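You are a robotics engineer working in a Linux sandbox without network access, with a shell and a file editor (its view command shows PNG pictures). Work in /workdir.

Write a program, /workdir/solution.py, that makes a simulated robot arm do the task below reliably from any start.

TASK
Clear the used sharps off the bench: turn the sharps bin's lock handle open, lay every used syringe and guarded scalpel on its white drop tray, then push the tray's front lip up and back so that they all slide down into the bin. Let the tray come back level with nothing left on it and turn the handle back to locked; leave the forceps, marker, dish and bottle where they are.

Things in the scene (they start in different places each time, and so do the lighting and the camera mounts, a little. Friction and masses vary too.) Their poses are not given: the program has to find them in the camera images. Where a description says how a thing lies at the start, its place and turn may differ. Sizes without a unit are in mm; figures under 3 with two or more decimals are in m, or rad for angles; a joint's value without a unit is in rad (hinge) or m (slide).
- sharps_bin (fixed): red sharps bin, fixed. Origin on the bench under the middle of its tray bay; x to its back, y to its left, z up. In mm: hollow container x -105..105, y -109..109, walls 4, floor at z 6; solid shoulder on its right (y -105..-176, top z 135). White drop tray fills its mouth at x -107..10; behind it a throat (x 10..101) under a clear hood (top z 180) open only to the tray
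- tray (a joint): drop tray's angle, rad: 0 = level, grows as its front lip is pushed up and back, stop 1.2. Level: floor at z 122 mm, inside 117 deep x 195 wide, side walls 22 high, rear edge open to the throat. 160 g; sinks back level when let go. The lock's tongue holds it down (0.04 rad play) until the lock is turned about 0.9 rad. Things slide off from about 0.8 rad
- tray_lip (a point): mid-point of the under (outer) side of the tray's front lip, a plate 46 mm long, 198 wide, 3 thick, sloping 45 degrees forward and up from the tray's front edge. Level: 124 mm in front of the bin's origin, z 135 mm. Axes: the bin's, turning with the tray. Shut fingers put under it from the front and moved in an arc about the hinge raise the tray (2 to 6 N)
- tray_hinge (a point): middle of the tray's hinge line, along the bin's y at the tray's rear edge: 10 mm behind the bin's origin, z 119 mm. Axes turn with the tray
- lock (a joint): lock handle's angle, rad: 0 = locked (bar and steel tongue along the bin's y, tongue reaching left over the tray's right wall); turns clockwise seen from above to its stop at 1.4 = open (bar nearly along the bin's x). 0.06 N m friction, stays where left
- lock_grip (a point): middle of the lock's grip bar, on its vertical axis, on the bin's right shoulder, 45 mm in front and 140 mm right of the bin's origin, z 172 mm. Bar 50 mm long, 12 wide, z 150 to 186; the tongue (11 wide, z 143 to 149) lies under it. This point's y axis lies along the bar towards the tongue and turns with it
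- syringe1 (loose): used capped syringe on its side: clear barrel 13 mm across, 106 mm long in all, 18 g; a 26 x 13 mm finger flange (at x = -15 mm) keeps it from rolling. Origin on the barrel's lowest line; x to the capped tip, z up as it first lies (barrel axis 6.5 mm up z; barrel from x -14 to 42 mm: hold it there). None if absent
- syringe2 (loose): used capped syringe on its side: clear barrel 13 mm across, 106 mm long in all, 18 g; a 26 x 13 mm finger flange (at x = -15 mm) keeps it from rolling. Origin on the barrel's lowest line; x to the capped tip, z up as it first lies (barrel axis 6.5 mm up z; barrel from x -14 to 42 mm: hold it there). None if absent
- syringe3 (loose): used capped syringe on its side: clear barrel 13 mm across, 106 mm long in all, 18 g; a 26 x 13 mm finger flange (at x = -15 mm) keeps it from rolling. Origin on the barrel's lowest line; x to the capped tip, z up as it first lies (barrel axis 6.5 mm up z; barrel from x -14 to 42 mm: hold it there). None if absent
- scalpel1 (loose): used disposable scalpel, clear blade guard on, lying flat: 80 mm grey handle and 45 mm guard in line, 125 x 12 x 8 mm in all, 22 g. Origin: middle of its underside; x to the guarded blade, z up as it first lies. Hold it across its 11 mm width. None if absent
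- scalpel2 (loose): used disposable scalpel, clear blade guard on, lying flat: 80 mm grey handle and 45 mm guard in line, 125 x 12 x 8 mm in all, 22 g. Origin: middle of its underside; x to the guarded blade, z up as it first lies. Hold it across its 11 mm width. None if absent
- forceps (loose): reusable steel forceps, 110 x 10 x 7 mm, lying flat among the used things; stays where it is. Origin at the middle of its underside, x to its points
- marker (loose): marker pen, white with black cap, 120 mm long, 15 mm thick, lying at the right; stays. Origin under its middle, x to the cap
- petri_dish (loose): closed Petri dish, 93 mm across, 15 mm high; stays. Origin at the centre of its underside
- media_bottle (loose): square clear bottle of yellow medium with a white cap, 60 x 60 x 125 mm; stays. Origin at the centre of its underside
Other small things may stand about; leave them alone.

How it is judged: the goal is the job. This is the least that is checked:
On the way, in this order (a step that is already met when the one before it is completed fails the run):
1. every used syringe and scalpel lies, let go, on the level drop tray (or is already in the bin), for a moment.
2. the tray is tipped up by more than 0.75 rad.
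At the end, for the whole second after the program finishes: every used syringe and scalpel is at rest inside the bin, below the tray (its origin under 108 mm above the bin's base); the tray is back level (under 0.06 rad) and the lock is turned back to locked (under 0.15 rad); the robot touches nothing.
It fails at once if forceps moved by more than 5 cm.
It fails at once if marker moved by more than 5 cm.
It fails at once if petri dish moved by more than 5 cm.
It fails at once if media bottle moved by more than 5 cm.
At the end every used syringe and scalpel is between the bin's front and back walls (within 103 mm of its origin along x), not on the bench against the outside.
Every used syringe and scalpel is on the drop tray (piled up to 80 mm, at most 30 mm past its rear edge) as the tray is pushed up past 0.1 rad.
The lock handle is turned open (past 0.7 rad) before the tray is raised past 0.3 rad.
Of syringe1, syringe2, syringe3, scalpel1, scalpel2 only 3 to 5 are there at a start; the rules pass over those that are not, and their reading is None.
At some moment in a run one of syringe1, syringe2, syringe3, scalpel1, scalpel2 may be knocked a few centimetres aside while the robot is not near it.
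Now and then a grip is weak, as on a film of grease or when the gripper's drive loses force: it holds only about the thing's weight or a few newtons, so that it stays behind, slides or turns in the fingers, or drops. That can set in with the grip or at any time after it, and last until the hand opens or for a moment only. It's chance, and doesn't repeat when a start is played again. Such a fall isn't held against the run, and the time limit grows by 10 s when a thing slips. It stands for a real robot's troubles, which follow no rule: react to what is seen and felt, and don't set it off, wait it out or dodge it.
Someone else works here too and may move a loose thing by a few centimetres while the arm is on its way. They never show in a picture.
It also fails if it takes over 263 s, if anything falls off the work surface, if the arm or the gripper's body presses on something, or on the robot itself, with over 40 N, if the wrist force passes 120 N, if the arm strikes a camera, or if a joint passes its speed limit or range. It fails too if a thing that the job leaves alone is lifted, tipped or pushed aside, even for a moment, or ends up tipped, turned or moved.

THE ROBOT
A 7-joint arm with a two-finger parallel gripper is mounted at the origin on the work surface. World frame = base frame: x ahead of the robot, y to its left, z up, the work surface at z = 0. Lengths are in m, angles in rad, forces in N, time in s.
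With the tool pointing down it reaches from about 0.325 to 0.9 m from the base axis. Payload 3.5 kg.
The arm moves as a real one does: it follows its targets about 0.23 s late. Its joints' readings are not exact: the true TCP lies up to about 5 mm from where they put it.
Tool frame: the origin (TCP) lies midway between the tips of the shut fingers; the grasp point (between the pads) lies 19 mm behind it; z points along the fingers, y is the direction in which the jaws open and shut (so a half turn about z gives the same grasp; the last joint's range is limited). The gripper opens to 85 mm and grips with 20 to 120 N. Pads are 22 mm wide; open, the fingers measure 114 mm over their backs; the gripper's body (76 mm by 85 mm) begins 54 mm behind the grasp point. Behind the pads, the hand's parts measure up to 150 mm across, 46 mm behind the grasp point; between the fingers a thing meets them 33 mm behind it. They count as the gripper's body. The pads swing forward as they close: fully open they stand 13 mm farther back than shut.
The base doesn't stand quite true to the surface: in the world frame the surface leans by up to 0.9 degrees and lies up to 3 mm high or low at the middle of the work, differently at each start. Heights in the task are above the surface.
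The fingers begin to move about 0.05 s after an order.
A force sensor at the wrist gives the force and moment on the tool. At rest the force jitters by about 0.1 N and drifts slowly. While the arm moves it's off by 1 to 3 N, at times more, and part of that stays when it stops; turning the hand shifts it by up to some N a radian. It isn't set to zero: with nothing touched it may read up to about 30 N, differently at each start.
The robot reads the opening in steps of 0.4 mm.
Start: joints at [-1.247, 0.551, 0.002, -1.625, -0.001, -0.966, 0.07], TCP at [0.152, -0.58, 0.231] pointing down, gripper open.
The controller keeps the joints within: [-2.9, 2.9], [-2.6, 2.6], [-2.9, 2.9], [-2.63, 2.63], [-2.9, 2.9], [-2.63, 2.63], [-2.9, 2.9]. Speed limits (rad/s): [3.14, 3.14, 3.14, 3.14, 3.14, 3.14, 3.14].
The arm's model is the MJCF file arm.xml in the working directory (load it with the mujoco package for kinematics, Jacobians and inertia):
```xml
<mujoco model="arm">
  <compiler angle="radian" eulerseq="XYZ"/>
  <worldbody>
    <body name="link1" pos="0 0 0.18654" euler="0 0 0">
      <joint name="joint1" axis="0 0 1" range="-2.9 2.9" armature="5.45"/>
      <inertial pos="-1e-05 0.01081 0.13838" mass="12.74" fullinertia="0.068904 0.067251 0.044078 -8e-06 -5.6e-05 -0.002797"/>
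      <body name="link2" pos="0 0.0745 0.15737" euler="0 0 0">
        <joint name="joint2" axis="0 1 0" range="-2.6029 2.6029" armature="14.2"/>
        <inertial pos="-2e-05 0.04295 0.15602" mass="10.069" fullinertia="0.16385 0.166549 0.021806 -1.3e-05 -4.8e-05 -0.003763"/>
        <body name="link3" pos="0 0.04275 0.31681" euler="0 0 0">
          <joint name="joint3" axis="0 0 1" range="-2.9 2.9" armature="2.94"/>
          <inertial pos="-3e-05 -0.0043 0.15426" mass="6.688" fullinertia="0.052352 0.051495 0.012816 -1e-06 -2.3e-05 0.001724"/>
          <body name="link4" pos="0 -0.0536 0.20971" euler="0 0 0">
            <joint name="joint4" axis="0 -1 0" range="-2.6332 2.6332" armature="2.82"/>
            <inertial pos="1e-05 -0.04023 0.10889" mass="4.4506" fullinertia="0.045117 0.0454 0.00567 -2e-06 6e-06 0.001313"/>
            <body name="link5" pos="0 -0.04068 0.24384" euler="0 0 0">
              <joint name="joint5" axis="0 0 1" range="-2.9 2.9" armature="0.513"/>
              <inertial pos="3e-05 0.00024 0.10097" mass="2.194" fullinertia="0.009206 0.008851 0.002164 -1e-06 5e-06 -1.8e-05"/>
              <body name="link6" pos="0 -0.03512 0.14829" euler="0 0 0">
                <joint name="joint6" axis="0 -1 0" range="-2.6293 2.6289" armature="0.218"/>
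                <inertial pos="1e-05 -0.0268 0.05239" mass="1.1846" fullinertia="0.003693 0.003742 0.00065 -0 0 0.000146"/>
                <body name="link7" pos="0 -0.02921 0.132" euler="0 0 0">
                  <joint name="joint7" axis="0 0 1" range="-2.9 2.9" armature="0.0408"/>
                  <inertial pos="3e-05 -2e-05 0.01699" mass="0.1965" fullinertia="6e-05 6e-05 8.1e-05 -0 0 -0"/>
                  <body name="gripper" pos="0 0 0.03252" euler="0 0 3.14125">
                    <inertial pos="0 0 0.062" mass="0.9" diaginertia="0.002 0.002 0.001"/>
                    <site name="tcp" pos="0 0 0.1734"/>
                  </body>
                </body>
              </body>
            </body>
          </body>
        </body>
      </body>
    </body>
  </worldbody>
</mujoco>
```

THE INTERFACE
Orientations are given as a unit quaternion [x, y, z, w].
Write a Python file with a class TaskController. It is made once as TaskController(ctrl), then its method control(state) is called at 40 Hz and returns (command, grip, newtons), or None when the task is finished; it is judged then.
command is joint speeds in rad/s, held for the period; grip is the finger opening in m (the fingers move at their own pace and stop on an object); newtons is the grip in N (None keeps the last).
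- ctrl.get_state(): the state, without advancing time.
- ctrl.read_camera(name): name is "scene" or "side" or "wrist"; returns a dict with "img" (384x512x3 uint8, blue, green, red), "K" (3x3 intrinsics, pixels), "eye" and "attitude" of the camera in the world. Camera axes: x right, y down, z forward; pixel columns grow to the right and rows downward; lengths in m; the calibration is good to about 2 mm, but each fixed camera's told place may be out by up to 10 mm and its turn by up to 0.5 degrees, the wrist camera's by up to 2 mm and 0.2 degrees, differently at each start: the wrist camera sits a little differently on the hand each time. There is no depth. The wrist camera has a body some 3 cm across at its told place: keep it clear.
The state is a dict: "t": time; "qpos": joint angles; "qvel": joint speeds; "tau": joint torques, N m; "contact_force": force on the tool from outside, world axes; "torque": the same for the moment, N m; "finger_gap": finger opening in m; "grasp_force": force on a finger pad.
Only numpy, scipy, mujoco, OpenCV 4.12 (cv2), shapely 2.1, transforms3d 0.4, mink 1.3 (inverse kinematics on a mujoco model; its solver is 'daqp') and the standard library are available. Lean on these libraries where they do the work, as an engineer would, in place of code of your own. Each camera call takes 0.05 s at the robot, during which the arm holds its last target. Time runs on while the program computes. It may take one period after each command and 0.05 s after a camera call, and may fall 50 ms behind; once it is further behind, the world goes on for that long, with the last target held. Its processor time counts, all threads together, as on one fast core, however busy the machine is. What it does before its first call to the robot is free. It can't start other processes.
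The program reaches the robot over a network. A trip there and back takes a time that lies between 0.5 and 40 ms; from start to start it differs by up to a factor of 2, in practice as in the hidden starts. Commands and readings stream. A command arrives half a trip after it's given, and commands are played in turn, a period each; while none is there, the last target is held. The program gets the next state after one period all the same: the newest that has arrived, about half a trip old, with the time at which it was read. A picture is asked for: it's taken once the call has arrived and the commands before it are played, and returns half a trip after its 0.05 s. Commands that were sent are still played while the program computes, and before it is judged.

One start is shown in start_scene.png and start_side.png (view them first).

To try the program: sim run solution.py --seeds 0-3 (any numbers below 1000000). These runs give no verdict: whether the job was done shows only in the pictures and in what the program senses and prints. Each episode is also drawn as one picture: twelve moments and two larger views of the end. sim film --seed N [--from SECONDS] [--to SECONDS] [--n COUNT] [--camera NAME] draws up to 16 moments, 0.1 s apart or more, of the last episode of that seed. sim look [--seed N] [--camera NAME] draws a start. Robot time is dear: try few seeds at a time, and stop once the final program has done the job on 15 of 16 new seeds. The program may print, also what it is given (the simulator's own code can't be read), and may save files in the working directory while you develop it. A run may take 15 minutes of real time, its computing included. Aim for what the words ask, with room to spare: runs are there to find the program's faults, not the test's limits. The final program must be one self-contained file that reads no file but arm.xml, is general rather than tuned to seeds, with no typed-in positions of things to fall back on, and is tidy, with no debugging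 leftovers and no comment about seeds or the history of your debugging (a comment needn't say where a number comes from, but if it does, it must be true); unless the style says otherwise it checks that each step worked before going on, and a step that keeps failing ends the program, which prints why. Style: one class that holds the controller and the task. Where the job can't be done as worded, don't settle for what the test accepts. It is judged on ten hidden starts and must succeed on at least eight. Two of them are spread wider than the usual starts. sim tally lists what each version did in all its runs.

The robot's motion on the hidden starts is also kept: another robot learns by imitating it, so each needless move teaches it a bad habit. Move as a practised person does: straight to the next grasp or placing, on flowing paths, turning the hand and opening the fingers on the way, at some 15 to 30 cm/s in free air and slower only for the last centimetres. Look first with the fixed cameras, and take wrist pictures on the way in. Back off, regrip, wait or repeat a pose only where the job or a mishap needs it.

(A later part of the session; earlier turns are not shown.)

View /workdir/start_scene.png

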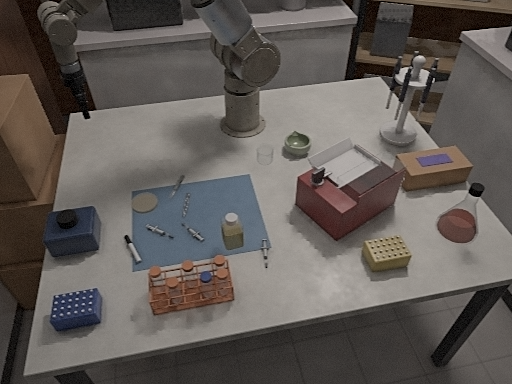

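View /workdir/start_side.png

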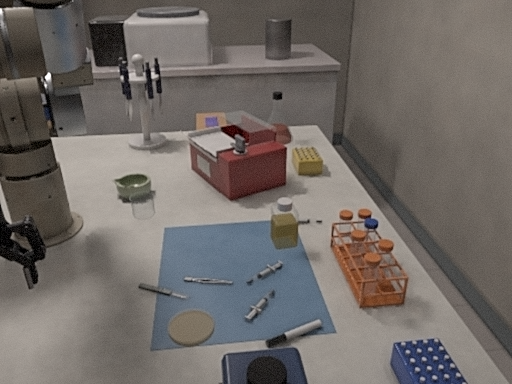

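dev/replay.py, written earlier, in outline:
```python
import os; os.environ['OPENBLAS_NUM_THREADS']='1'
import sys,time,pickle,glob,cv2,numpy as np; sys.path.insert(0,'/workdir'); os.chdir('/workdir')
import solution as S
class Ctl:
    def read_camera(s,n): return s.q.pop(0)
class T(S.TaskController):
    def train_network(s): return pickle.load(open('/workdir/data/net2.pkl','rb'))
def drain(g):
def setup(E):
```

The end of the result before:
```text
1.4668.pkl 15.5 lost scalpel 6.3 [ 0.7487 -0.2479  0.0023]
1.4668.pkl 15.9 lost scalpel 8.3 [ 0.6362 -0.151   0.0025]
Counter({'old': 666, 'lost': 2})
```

```bash
cd /workdir/dev; cat > cov.py <<'E'
from replay import *
ims=[]; P=[]
for f in sorted(glob.glob('data/run_*'))[:18]:
    R=pickle.load(open(f,'rb')); E=R['pics']; c=setup(E); c.set_bin(R['bin']); n=np.zeros(S.MAP_SIZE[::-1]); n0=None
    for i,p in enumerate(E[2:-2]):
        if i==6: n0=n.copy(); continue
        v=view(c,p); m=c.on_map(v,c.visible(v,False),.005)
        n+=cv2.erode(m,cv2.getStructuringElement(cv2.MORPH_ELLIPSE,(13,13)),borderValue=0)
    im=np.dstack([np.minimum(n0,2)*120,np.minimum(n,2)*120,np.minimum(n,2)*120]).astype(np.uint8)
    for q in c.bin_points: im[tuple(((q[:2]-S.MAP_CORNER[:2])/S.MAP_CELL).astype(int)[::-1])]=(0,0,255)
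    for p in E[2:8]:
        for k,s,pl,a in p.get('det',[]):
            if k in S.SHARPS and s>4: P.append(pl)
    ims.append(im)
for im in ims:
    for q in P: im[tuple(((q[:2]-S.MAP_CORNER[:2])/S.MAP_CELL).astype(int)[::-1])]=(0,160,0)
cv2.imwrite('pics/a.png',cv2.resize(np.vstack([np.hstack([i[:240] for i in ims[j*6:j*6+6]]) for j in range(3)]),None,fx=1.7,fy=1.7,interpolation=0))
E
python cov.py
```

View /workdir/pics/a.png

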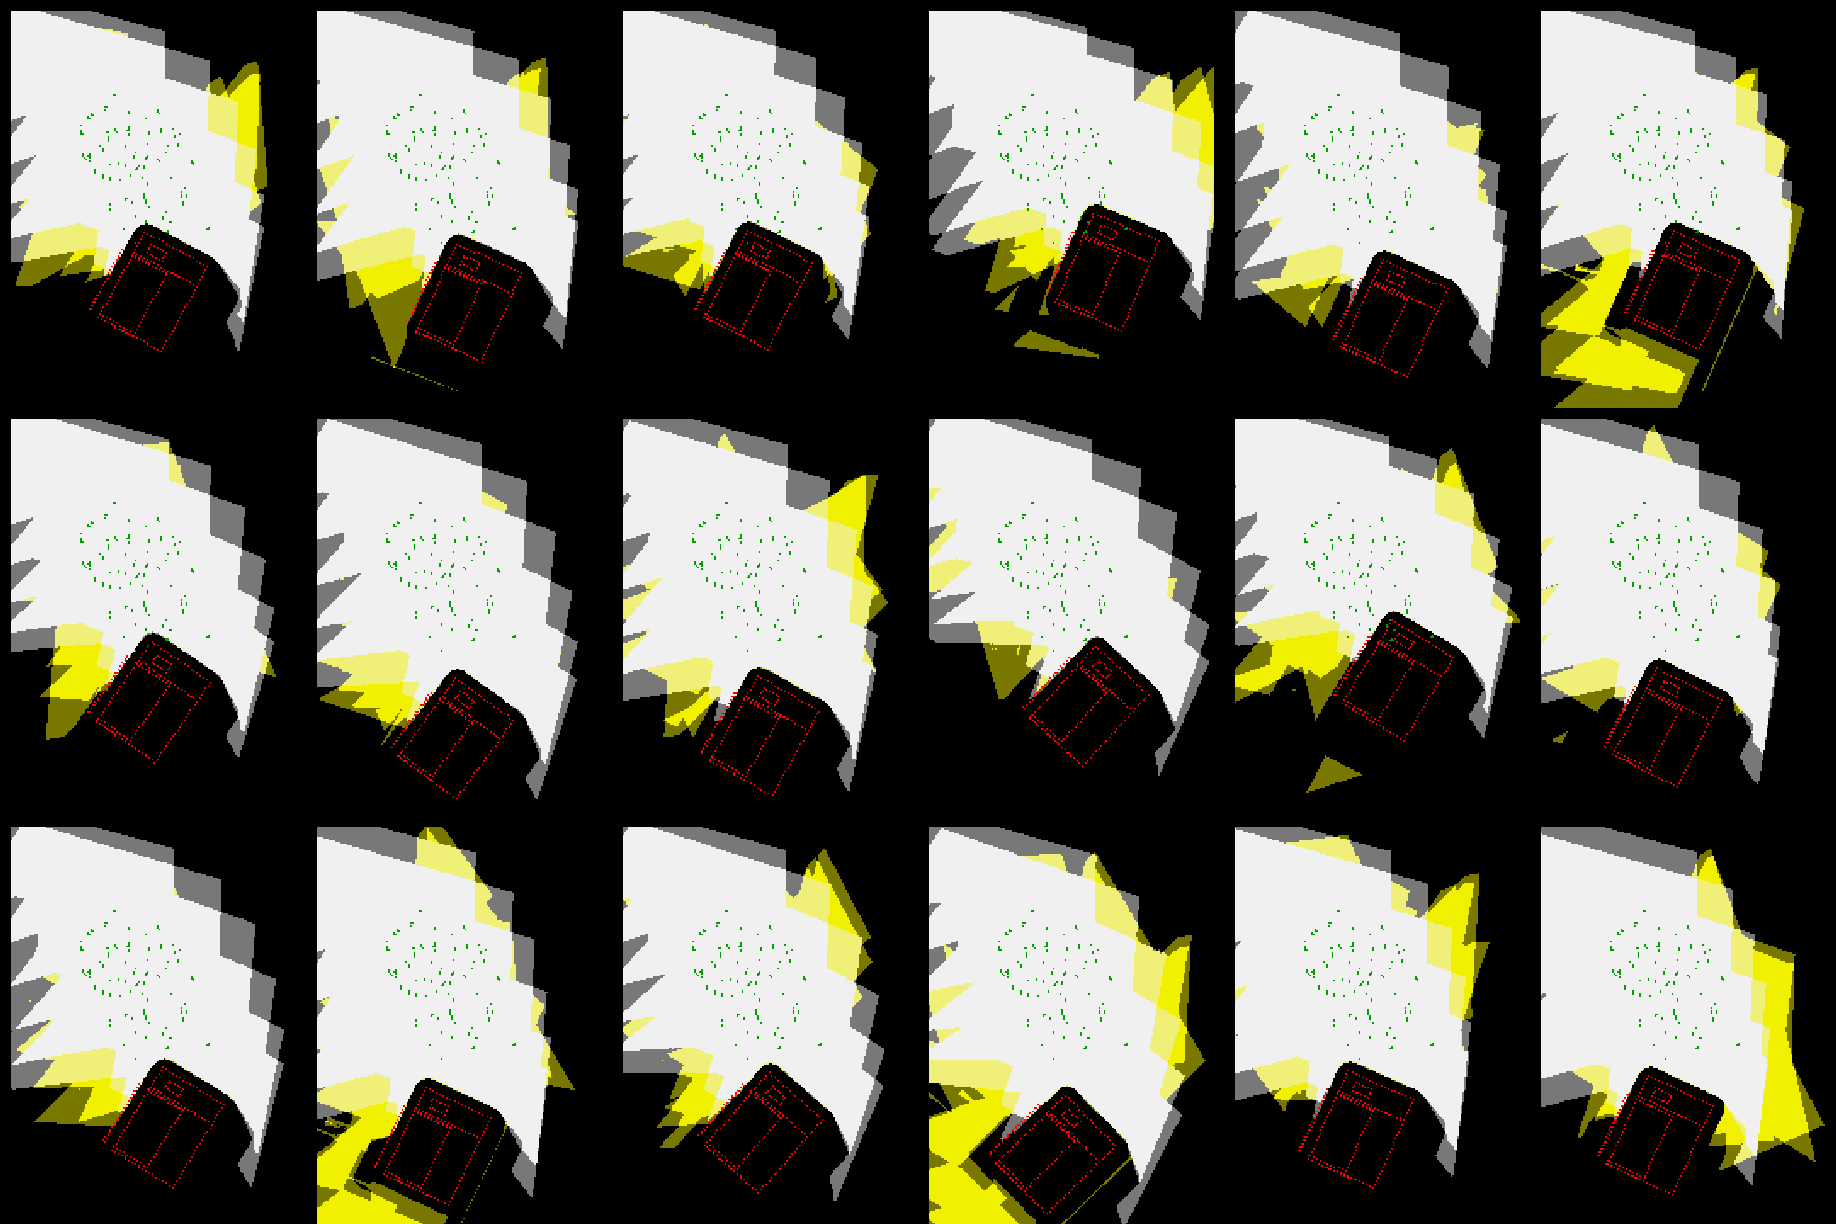

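```bash
cd /workdir; cat > dev/drop.py <<'E'

_W = TaskController
class TaskController(_W):
    n_drop = 0
    def carry_and_lay(s, item, grasp):
        g = super().carry_and_lay(item, grasp)
        s.n_drop += 1
        k = int(abs(s.bin[0]) * 1e3) + s.n_drop
        limit = {1: (0.16, 0.12, 0.09)[k % 3], 3: (0.20, 0.07, 0.14)[k % 3], 5: 0.035}.get(s.n_drop)
        left = 0
        while True:
            try: next(g)
            except StopIteration as e: return e.value
            if limit and np.linalg.norm((s.tcp() - s.goal()[:3])[:2]) < limit:
                limit = None; left = 7; s.opening = 0.018; s.say(' FORCED DROP at', s.in_bin(s.tcp()))
            left -= 1
            if left == 0: s.opening = 0.0
            yield
E
cat solution.py dev/wrap.py dev/drop.py > dev/t.py; sim run dev/t.py --seeds 21-24 | cut -c1-230
```

```text
seed 21: ran (54.08 s)
  peaks (forces smoothed over 0.04 s; joint_speed as a share of its limit): {'wrist_N': 69.83, 'joint_speed': 0.69}; upsets: ['syringe1 knocked at 39.1 s']
  printed:
    3.77 lock [ 0.5044  0.2909 -0.0057  0.4206] sc(0.311,-0.320,0.68|35) sy(0.476,-0.318,-0.70|26) ma(0.632,-0.453,3.09|8) fo(0.616,-0.125,0.06|30) sy(0.546,-0.235,0.94|17) fo(0.787,-0.069,0.37|4)
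    7.25 transfer syringe [ 0.5461 -0.2351  0.005 ] sc(0.311,-0.320,0.68|35) sy(0.476,-0.318,-0.70|26) ma(0.632,-0.453,3.09|8) fo(0.616,-0.125,0.06|30) sy(0.546,-0.235,0.94|17) fo(0.787,-0.069,0.37|4)
    11.27  pick True gap 0.0115 clr 0.030 hold 0.006 pitch 0.00 roll 0.00 yaw -2.20 h 0.0032 exp 0.0000
    13.37  FORCED DROP at [-0.1422 -0.0867  0.1913]
    The syringe slipped out of the fingers; looking for it.
    14.81  looked [0.4172 0.2354 0.1778] sc(0.311,-0.320,0.68|35) sy(0.475,-0.317,-0.69|45) ma(0.632,-0.453,3.09|8) fo(0.614,-0.120,0.13|46) fo(0.787,-0.069,0.37|4) laid 0
    14.81 transfer syringe [ 0.4753 -0.317   0.005 ] sc(0.311,-0.320,0.68|35) sy(0.475,-0.317,-0.69|45) ma(0.632,-0.453,3.09|8) fo(0.614,-0.120,0.13|46) fo(0.787,-0.069,0.37|4)
    19.29  pick True gap 0.0115 clr 0.030 hold 0.006 pitch 0.00 roll 0.00 yaw -0.70 h 0.0048 exp 0.0030
    22.34 transfer scalpel [ 0.3137 -0.3173  0.008 ] 
    27.00  pick True gap 0.0100 clr 0.030 hold -0.005 pitch 0.00 roll 0.00 yaw 0.67 h 0.0072 exp 0.0046
    29.18  FORCED DROP at [-0.2059 -0.0929  0.1895]
    The scalpel slipped out of the fingers; looking for it.
    30.71  looked [0.3773 0.2117 0.1861] ma(0.632,-0.453,3.09|8) fo(0.616,-0.125,0.04|67) fo(0.787,-0.069,0.37|4) sc(0.468,-0.458,-0.25|4) laid 1
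    30.71 transfer scalpel [ 0.4681 -0.4578  0.0094] 
    33.93  looked [ 0.4681 -0.4578  0.0094] ma(0.632,-0.453,3.09|8) fo(0.616,-0.125,0.04|67) fo(0.787,-0.069,0.37|4) laid 1
    37.07  looked [0.3773 0.2117 0.1861] ma(0.632,-0.453,3.09|8) fo(0.616,-0.125,0.04|67) fo(0.787,-0.069,0.37|4) sc(0.298,0.129,-2.58|9) laid 2
    37.07 transfer scalpel [0.298  0.1285 0.0069] 
    Missed the scalpel; looking again.
    41.62  pick False gap 0.0279 clr 0.017 hold -0.005 pitch 0.00 roll 0.60 yaw 0.54 h 0.0072 exp 0.0151
    41.62 transfer scalpel [0.2974 0.1336 0.0077] ma(0.632,-0.453,3.09|8) fo(0.616,-0.125,0.04|67) fo(0.787,-0.069,0.37|4) sc(0.297,0.134,-2.60|32)
    Missed the scalpel; looking again.
    45.40  pick False gap 0.0279 clr 0.014 hold 0.006 pitch 0.00 roll 0.45 yaw 0.55 h 0.0072 exp 0.0124
    45.40 transfer scalpel [0.3005 0.1292 0.0078] ma(0.632,-0.453,3.09|8) fo(0.616,-0.125,0.04|67) fo(0.787,-0.069,0.37|4) sc(0.301,0.129,-2.59|43)
    Missed the scalpel; looking again.
    49.11  pick False gap 0.0279 clr 0.012 hold 0.006 pitch 0.00 roll 0.45 yaw 0.55 h 0.0072 exp 0.0124
    49.11 transfer scalpel [0.2982 0.1333 0.0078] ma(0.632,-0.453,3.09|8) fo(0.616,-0.125,0.04|67) fo(0.787,-0.069,0.37|4) sc(0.298,0.133,-2.59|56)
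    Missed the scalpel; looking again.
    52.77  pick False gap 0.0279 clr 0.014 hold -0.005 pitch 0.00 roll 0.60 yaw 0.54 h 0.0072 exp 0.0151
    52.77 transfer scalpel [0.2961 0.1372 0.0078] ma(0.632,-0.453,3.09|8) fo(0.616,-0.125,0.04|67) fo(0.787,-0.069,0.37|4) sc(0.296,0.137,-2.60|69)
    Stopped at 52.8 s: the scalpel at [0.296 0.137] can't be picked up
    key 1.4832
seed 22: ran (63.32 s)
  peaks (forces smoothed over 0.04 s; joint_speed as a share of its limit): {'wrist_N': 39.56, 'joint_speed': 0.63}
  printed:
    3.98 lock [ 0.5237  0.2962 -0.0095  0.6487] sy(0.611,-0.269,2.04|26) sc(0.444,-0.331,0.04|30) fo(0.431,-0.206,0.38|41) sy(0.501,-0.118,-0.91|37) sc(0.520,-0.003,-1.01|34) fo(0.798,-0.038,-2.83|2)
    7.45 transfer syringe [ 0.5014 -0.1177  0.005 ] sy(0.611,-0.269,2.04|26) sc(0.444,-0.331,0.04|30) fo(0.431,-0.206,0.38|41) sy(0.501,-0.118,-0.91|37) sc(0.520,-0.003,-1.01|34) fo(0.798,-0.038,-2.83|2)
    11.47  pick True gap 0.0115 clr 0.030 hold 0.006 pitch 0.00 roll 0.00 yaw -0.94 h -0.0004 exp 0.0000
    13.29  FORCED DROP at [-0.1296 -0.0339  0.1892]
    The syringe slipped out of the fingers; looking for it.
    14.81  looked [0.4647 0.2491 0.157 ] sy(0.611,-0.269,2.04|26) sc(0.444,-0.331,0.04|30) fo(0.431,-0.204,0.36|61) sc(0.524,-0.004,-1.01|65) fo(0.798,-0.038,-2.83|2) sc(0.524,0.022,2.18|2) laid 1
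    14.81 transfer syringe [ 0.6113 -0.2693  0.005 ] 
    19.38  pick True gap 0.0115 clr 0.030 hold 0.006 pitch 0.00 roll 0.00 yaw 1.99 h -0.0007 exp -0.0004
    22.76 transfer scalpel [ 0.5205 -0.0021  0.0046] 
    26.59  pick True gap 0.0100 clr 0.030 hold -0.005 pitch 0.00 roll 0.00 yaw 2.13 h -0.0011 exp -0.0004
    28.44  FORCED DROP at [-0.1058  0.0404  0.2106]
    The scalpel slipped out of the fingers; looking for it.
    29.95  looked [0.4325 0.3096 0.1564] sc(0.445,-0.331,0.04|46) fo(0.431,-0.204,0.36|86) fo(0.798,-0.038,-2.83|2) laid 2
    29.95 transfer scalpel [ 0.445  -0.3311  0.0046] 
    34.76  pick True gap 0.0100 clr 0.030 hold -0.005 pitch 0.00 roll 0.00 yaw 0.03 h 0.0007 exp -0.0002
    39.27  looked [0.4325 0.3096 0.1564] fo(0.430,-0.203,0.35|116) fo(0.798,-0.038,-2.83|2) ma(0.591,-0.459,-2.80|14) laid 3
    40.23  looked [0.4647 0.2491 0.157 ] fo(0.430,-0.203,0.35|116) fo(0.798,-0.038,-2.83|2) ma(0.591,-0.459,-2.80|14) laid 3
    41.24  looked [0.5525 0.3096 0.1564] fo(0.430,-0.203,0.35|116) fo(0.798,-0.038,-2.83|2) ma(0.591,-0.459,-2.80|14) laid 3
    42.73  looked [0.4325 0.1596 0.1564] fo(0.430,-0.203,0.35|116) fo(0.798,-0.038,-2.83|2) ma(0.591,-0.459,-2.80|14) fo(0.325,0.243,2.20|2) laid 3
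    44.14  looked [0.3125 0.3096 0.1564] fo(0.430,-0.203,0.35|116) fo(0.798,-0.038,-2.83|2) ma(0.591,-0.459,-2.80|14) laid 3
    45.58  looked [0.4325 0.4596 0.1564] fo(0.430,-0.203,0.35|116) fo(0.798,-0.038,-2.83|2) ma(0.591,-0.459,-2.80|14) laid 3
    47.87  looked [ 0.6361  0.0669 -0.009 ] fo(0.430,-0.203,0.35|116) ma(0.591,-0.459,-2.80|14) sc(0.825,-0.090,-1.04|2) laid 3
    49.42  looked [ 0.4258  0.0946 -0.009 ] fo(0.432,-0.204,0.39|123) ma(0.591,-0.459,-2.80|14) sc(0.825,-0.090,-1.04|2) laid 3
    50.81  looked [ 0.4839  0.2652 -0.009 ] fo(0.432,-0.204,0.39|123) ma(0.591,-0.459,-2.80|14) sc(0.825,-0.090,-1.04|2) laid 3
    52.35  looked [ 0.2736  0.2929 -0.009 ] fo(0.432,-0.204,0.39|123) ma(0.591,-0.459,-2.80|14) sc(0.825,-0.090,-1.04|2) laid 3
    A sharp seen earlier can't be found; going on with those on the tray.
    52.35 tip 3 fo(0.432,-0.204,0.39|123) ma(0.591,-0.459,-2.80|14) sc(0.825,-0.090,-1.04|2)
    58.48 lock [ 0.5236  0.2956 -0.009   0.6545] 
    Stopped at 62.0 s: a sharp seems to stay on the tray however far it is tipped; the bin is locked
    key 1.4856
seed 23: ran (56.27 s)
  peaks (forces smoothed over 0.04 s; joint_speed as a share of its limit): {'wrist_N': 13.59, 'joint_speed': 0.62}; upsets: ['syringe1 was moved 27 mm at 9.0 s', 'scalpel1 knocked at 38.5 s']
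  printed:
    3.61 lock [ 0.4647  0.284  -0.0017  0.4352] sc(0.430,-0.436,0.62|31) sy(0.540,-0.368,-0.52|24) fo(0.418,-0.155,0.08|32) ma(0.666,-0.444,2.98|8) sy(0.664,-0.216,-2.92|15)
    7.03 transfer syringe [ 0.664  -0.2155  0.005 ] sc(0.430,-0.436,0.62|31) sy(0.540,-0.368,-0.52|24) fo(0.418,-0.155,0.08|32) ma(0.666,-0.444,2.98|8) sy(0.664,-0.216,-2.92|15)
    11.39  pick True gap 0.0115 clr 0.018 hold 0.006 pitch -0.20 roll 0.00 yaw 0.22 h 0.0033 exp 0.0022
    13.54  FORCED DROP at [-0.1239 -0.1421  0.231 ]
    The syringe slipped out of the fingers; looking for it.
    14.95  looked [0.3814 0.1803 0.2204] sc(0.430,-0.436,0.62|31) sy(0.536,-0.374,-0.51|34) fo(0.420,-0.160,0.10|48) ma(0.659,-0.455,2.99|24) laid 1
    14.95 transfer syringe [ 0.5365 -0.3744  0.005 ] 
    19.43  pick True gap 0.0115 clr 0.030 hold 0.006 pitch 0.00 roll 0.00 yaw -0.52 h 0.0051 exp 0.0030
    23.03 transfer scalpel [ 0.4293 -0.4378  0.0079] 
    28.37  pick True gap 0.0100 clr 0.030 hold -0.005 pitch 0.00 roll 0.00 yaw 0.62 h 0.0052 exp 0.0055
    31.12  FORCED DROP at [-0.1509 -0.0589  0.1919]
    The scalpel slipped out of the fingers; looking for it.
    32.50  looked [0.3665 0.2487 0.1839] fo(0.420,-0.154,0.06|73) ma(0.661,-0.449,2.97|31) laid 2
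    32.92  looked [0.3665 0.2487 0.1839] fo(0.420,-0.154,0.06|73) ma(0.661,-0.449,2.97|31) laid 2
    33.91  looked [0.3814 0.1803 0.2204] fo(0.420,-0.161,0.10|80) ma(0.661,-0.449,2.97|31) laid 2
    35.01  looked [0.4865 0.2487 0.1839] fo(0.418,-0.162,0.11|87) ma(0.661,-0.449,2.97|31) laid 2
    36.44  looked [0.3665 0.0987 0.1839] fo(0.419,-0.158,0.10|95) ma(0.661,-0.449,2.97|31) laid 2
    37.84  looked [0.2465 0.2487 0.1839] fo(0.419,-0.158,0.10|95) ma(0.661,-0.449,2.97|31) laid 2
    39.17  looked [0.3665 0.3987 0.1839] fo(0.419,-0.158,0.10|95) ma(0.661,-0.449,2.97|31) laid 2
    41.33  looked [ 0.5261  0.0362 -0.0012] fo(0.419,-0.158,0.10|95) ma(0.661,-0.449,2.97|31) laid 2
    42.73  looked [ 0.3264  0.1078 -0.0012] fo(0.419,-0.158,0.10|104) ma(0.661,-0.449,2.97|31) laid 2
    44.03  looked [ 0.4194  0.2623 -0.0012] fo(0.420,-0.162,0.11|111) ma(0.661,-0.449,2.97|31) laid 2
    45.46  looked [ 0.2197  0.3339 -0.0012] fo(0.420,-0.162,0.11|111) ma(0.661,-0.449,2.97|31) laid 2
    A sharp seen earlier can't be found; going on with those on the tray.
    45.46 tip 2 fo(0.420,-0.162,0.11|111) ma(0.661,-0.449,2.97|31)
    51.54 lock [ 0.4646  0.2836 -0.0012  0.441 ] 
    Stopped at 55.0 s: a sharp seems to stay on the tray however far it is tipped; the bin is locked
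    key 1.4675
seed 24: ran (84.01 s, 0.07 s of it while the program computed)
  peaks (forces smoothed over 0.04 s; joint_speed as a share of its limit): {'wrist_N': 28.96, 'joint_speed': 0.59}; upsets: ['syringe1 was moved 35 mm at 9.9 s', 'syringe2 knocked at 28.8 s']
  printed:
    3.90 lock [0.5683 0.2583 0.0018 0.604 ] sc(0.407,-0.378,3.06|37) sy(0.561,-0.366,1.12|24) sy(0.628,-0.275,2.06|26) ma(0.636,-0.448,2.96|15) fo(0.527,-0.587,-2.98|2) sy(0.397,-0.131,2.90|32) sc(0.453,-0.021,1.30|34) fo(0.592,-0
    7.28 transfer syringe [ 0.3971 -0.1315  0.005 ] sc(0.407,-0.378,3.06|37) sy(0.561,-0.366,1.12|24) sy(0.628,-0.275,2.06|26) ma(0.636,-0.448,2.96|15) fo(0.527,-0.587,-2.98|2) sy(0.397,-0.131,2.90|32) sc(0.453,-0.021,1.30|34) fo(
    11.52  pick True gap 0.0115 clr 0.030 hold 0.006 pitch 0.00 roll 0.00 yaw -0.24 h -0.0006 exp 0.0000
    13.27  FORCED DROP at [-0.1494 -0.0227  0.1872]
    The syringe slipped out of the fingers; looking for it.
    14.64  looked [0.4932 0.2062 0.1688] sc(0.406,-0.373,3.06|54) sy(0.561,-0.366,1.12|24) sy(0.628,-0.275,2.06|26) ma(0.636,-0.448,2.96|15) fo(0.527,-0.587,-2.98|2) sc(0.452,-0.018,1.30|72) fo(0.591,-0.137,-0.12|55) laid 1
    14.64 transfer syringe [ 0.628  -0.2753  0.005 ] 
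    19.06  pick True gap 0.0115 clr 0.030 hold 0.006 pitch 0.00 roll 0.00 yaw 2.06 h -0.0011 exp -0.0005
    22.36 transfer syringe [ 0.5569 -0.3629  0.0045] 
    27.29  pick True gap 0.0115 clr 0.030 hold 0.006 pitch 0.00 roll 0.00 yaw 1.12 h -0.0024 exp -0.0011
    29.77  FORCED DROP at [-0.111  -0.0564  0.187 ]
    The syringe slipped out of the fingers; looking for it.
    31.17  looked [0.5294 0.1908 0.1626] sc(0.403,-0.374,3.06|61) ma(0.634,-0.444,2.97|35) fo(0.527,-0.587,-2.98|2) sc(0.449,-0.016,1.30|92) fo(0.591,-0.135,-0.11|115) laid 2
    31.17 transfer scalpel [ 0.4494 -0.016   0.0042] 
    34.61  pick True gap 0.0100 clr 0.030 hold -0.005 pitch 0.00 roll 0.00 yaw 1.29 h 0.0010 exp 0.0001
    36.73 transfer scalpel [ 0.4031 -0.3742  0.0045] 
    41.59  pick True gap 0.0100 clr 0.030 hold -0.005 pitch 0.00 roll 0.00 yaw -0.09 h -0.0037 exp -0.0025
    44.54  FORCED DROP at [-0.077   0.0607  0.1749]
    The scalpel slipped out of the fingers; looking for it.
    45.92  looked [0.4868 0.284  0.1479] ma(0.634,-0.444,2.97|35) fo(0.527,-0.587,-2.98|2) fo(0.590,-0.137,-0.12|152) laid 3
    46.35  looked [0.4868 0.284  0.1479] ma(0.634,-0.444,2.97|35) fo(0.527,-0.587,-2.98|2) fo(0.590,-0.137,-0.12|152) laid 3
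    47.48  looked [0.5294 0.1908 0.1626] ma(0.634,-0.444,2.97|35) fo(0.527,-0.587,-2.98|2) fo(0.592,-0.133,-0.12|159) laid 3
    48.33  looked [0.4932 0.2062 0.1688] ma(0.634,-0.444,2.97|35) fo(0.527,-0.587,-2.98|2) fo(0.591,-0.133,-0.12|167) laid 3
    49.48  looked [0.6068 0.284  0.1479] ma(0.634,-0.444,2.97|35) fo(0.527,-0.587,-2.98|2) fo(0.594,-0.132,-0.11|174) sc(0.758,0.301,1.57|4) laid 3
    50.91  looked [0.4868 0.134  0.1479] ma(0.634,-0.444,2.97|35) fo(0.527,-0.587,-2.98|2) fo(0.590,-0.134,-0.12|183) sc(0.758,0.301,1.57|4) laid 3
    52.32  looked [0.3668 0.284  0.1479] ma(0.634,-0.444,2.97|35) fo(0.527,-0.587,-2.98|2) fo(0.590,-0.134,-0.12|183) sc(0.758,0.301,1.57|4) laid 3
    53.72  looked [0.4868 0.434  0.1479] ma(0.634,-0.444,2.97|35) fo(0.527,-0.587,-2.98|2) fo(0.590,-0.134,-0.12|183) sc(0.758,0.301,1.57|4) laid 3
    56.10  looked [0.6673 0.0235 0.0023] ma(0.634,-0.444,2.97|35) fo(0.527,-0.587,-2.98|2) fo(0.590,-0.134,-0.12|183) sc(0.758,0.301,1.57|4) fo(0.806,-0.136,1.89|2) laid 3
    57.60  looked [0.4589 0.0632 0.0023] ma(0.634,-0.444,2.97|35) fo(0.527,-0.587,-2.98|2) fo(0.589,-0.134,-0.12|191) sc(0.758,0.301,1.57|4) fo(0.806,-0.136,1.89|2) laid 3
    58.98  looked [0.5267 0.2302 0.0023] ma(0.634,-0.444,2.97|35) fo(0.527,-0.587,-2.98|2) fo(0.591,-0.132,-0.12|198) sc(0.758,0.301,1.57|4) fo(0.806,-0.136,1.89|2) laid 4
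    60.43  looked [0.3183 0.2699 0.0023] ma(0.634,-0.444,2.97|35) fo(0.527,-0.587,-2.98|2) fo(0.591,-0.132,-0.12|198) sc(0.758,0.301,1.57|4) fo(0.806,-0.136,1.89|2) laid 4
    A sharp seen earlier can't be found; going on with those on the tray.
    60.43 tip 4 ma(0.634,-0.444,2.97|35) fo(0.527,-0.587,-2.98|2) fo(0.591,-0.132,-0.12|198) sc(0.758,0.301,1.57|4) fo(0.806,-0.136,1.89|2)
    Something is still on the tray.
    Something is still on the tray.
    Something is still on the tray.
    79.22 lock [0.568  0.2584 0.0023 0.5972] 
    Stopped at 82.6 s: a sharp seems to stay on the tray however far it is tipped; the bin is locked
    key 1.4729
seed 21 drawn, picture: /workdir/pics/film_63_21.png
seed 22 drawn, picture: /workdir/pics/film_63_22.png
seed 23 drawn, picture: /workdir/pics/film_63_23.png
seed 24 drawn, picture: /workdir/pics/film_63_24.png
4 run
```

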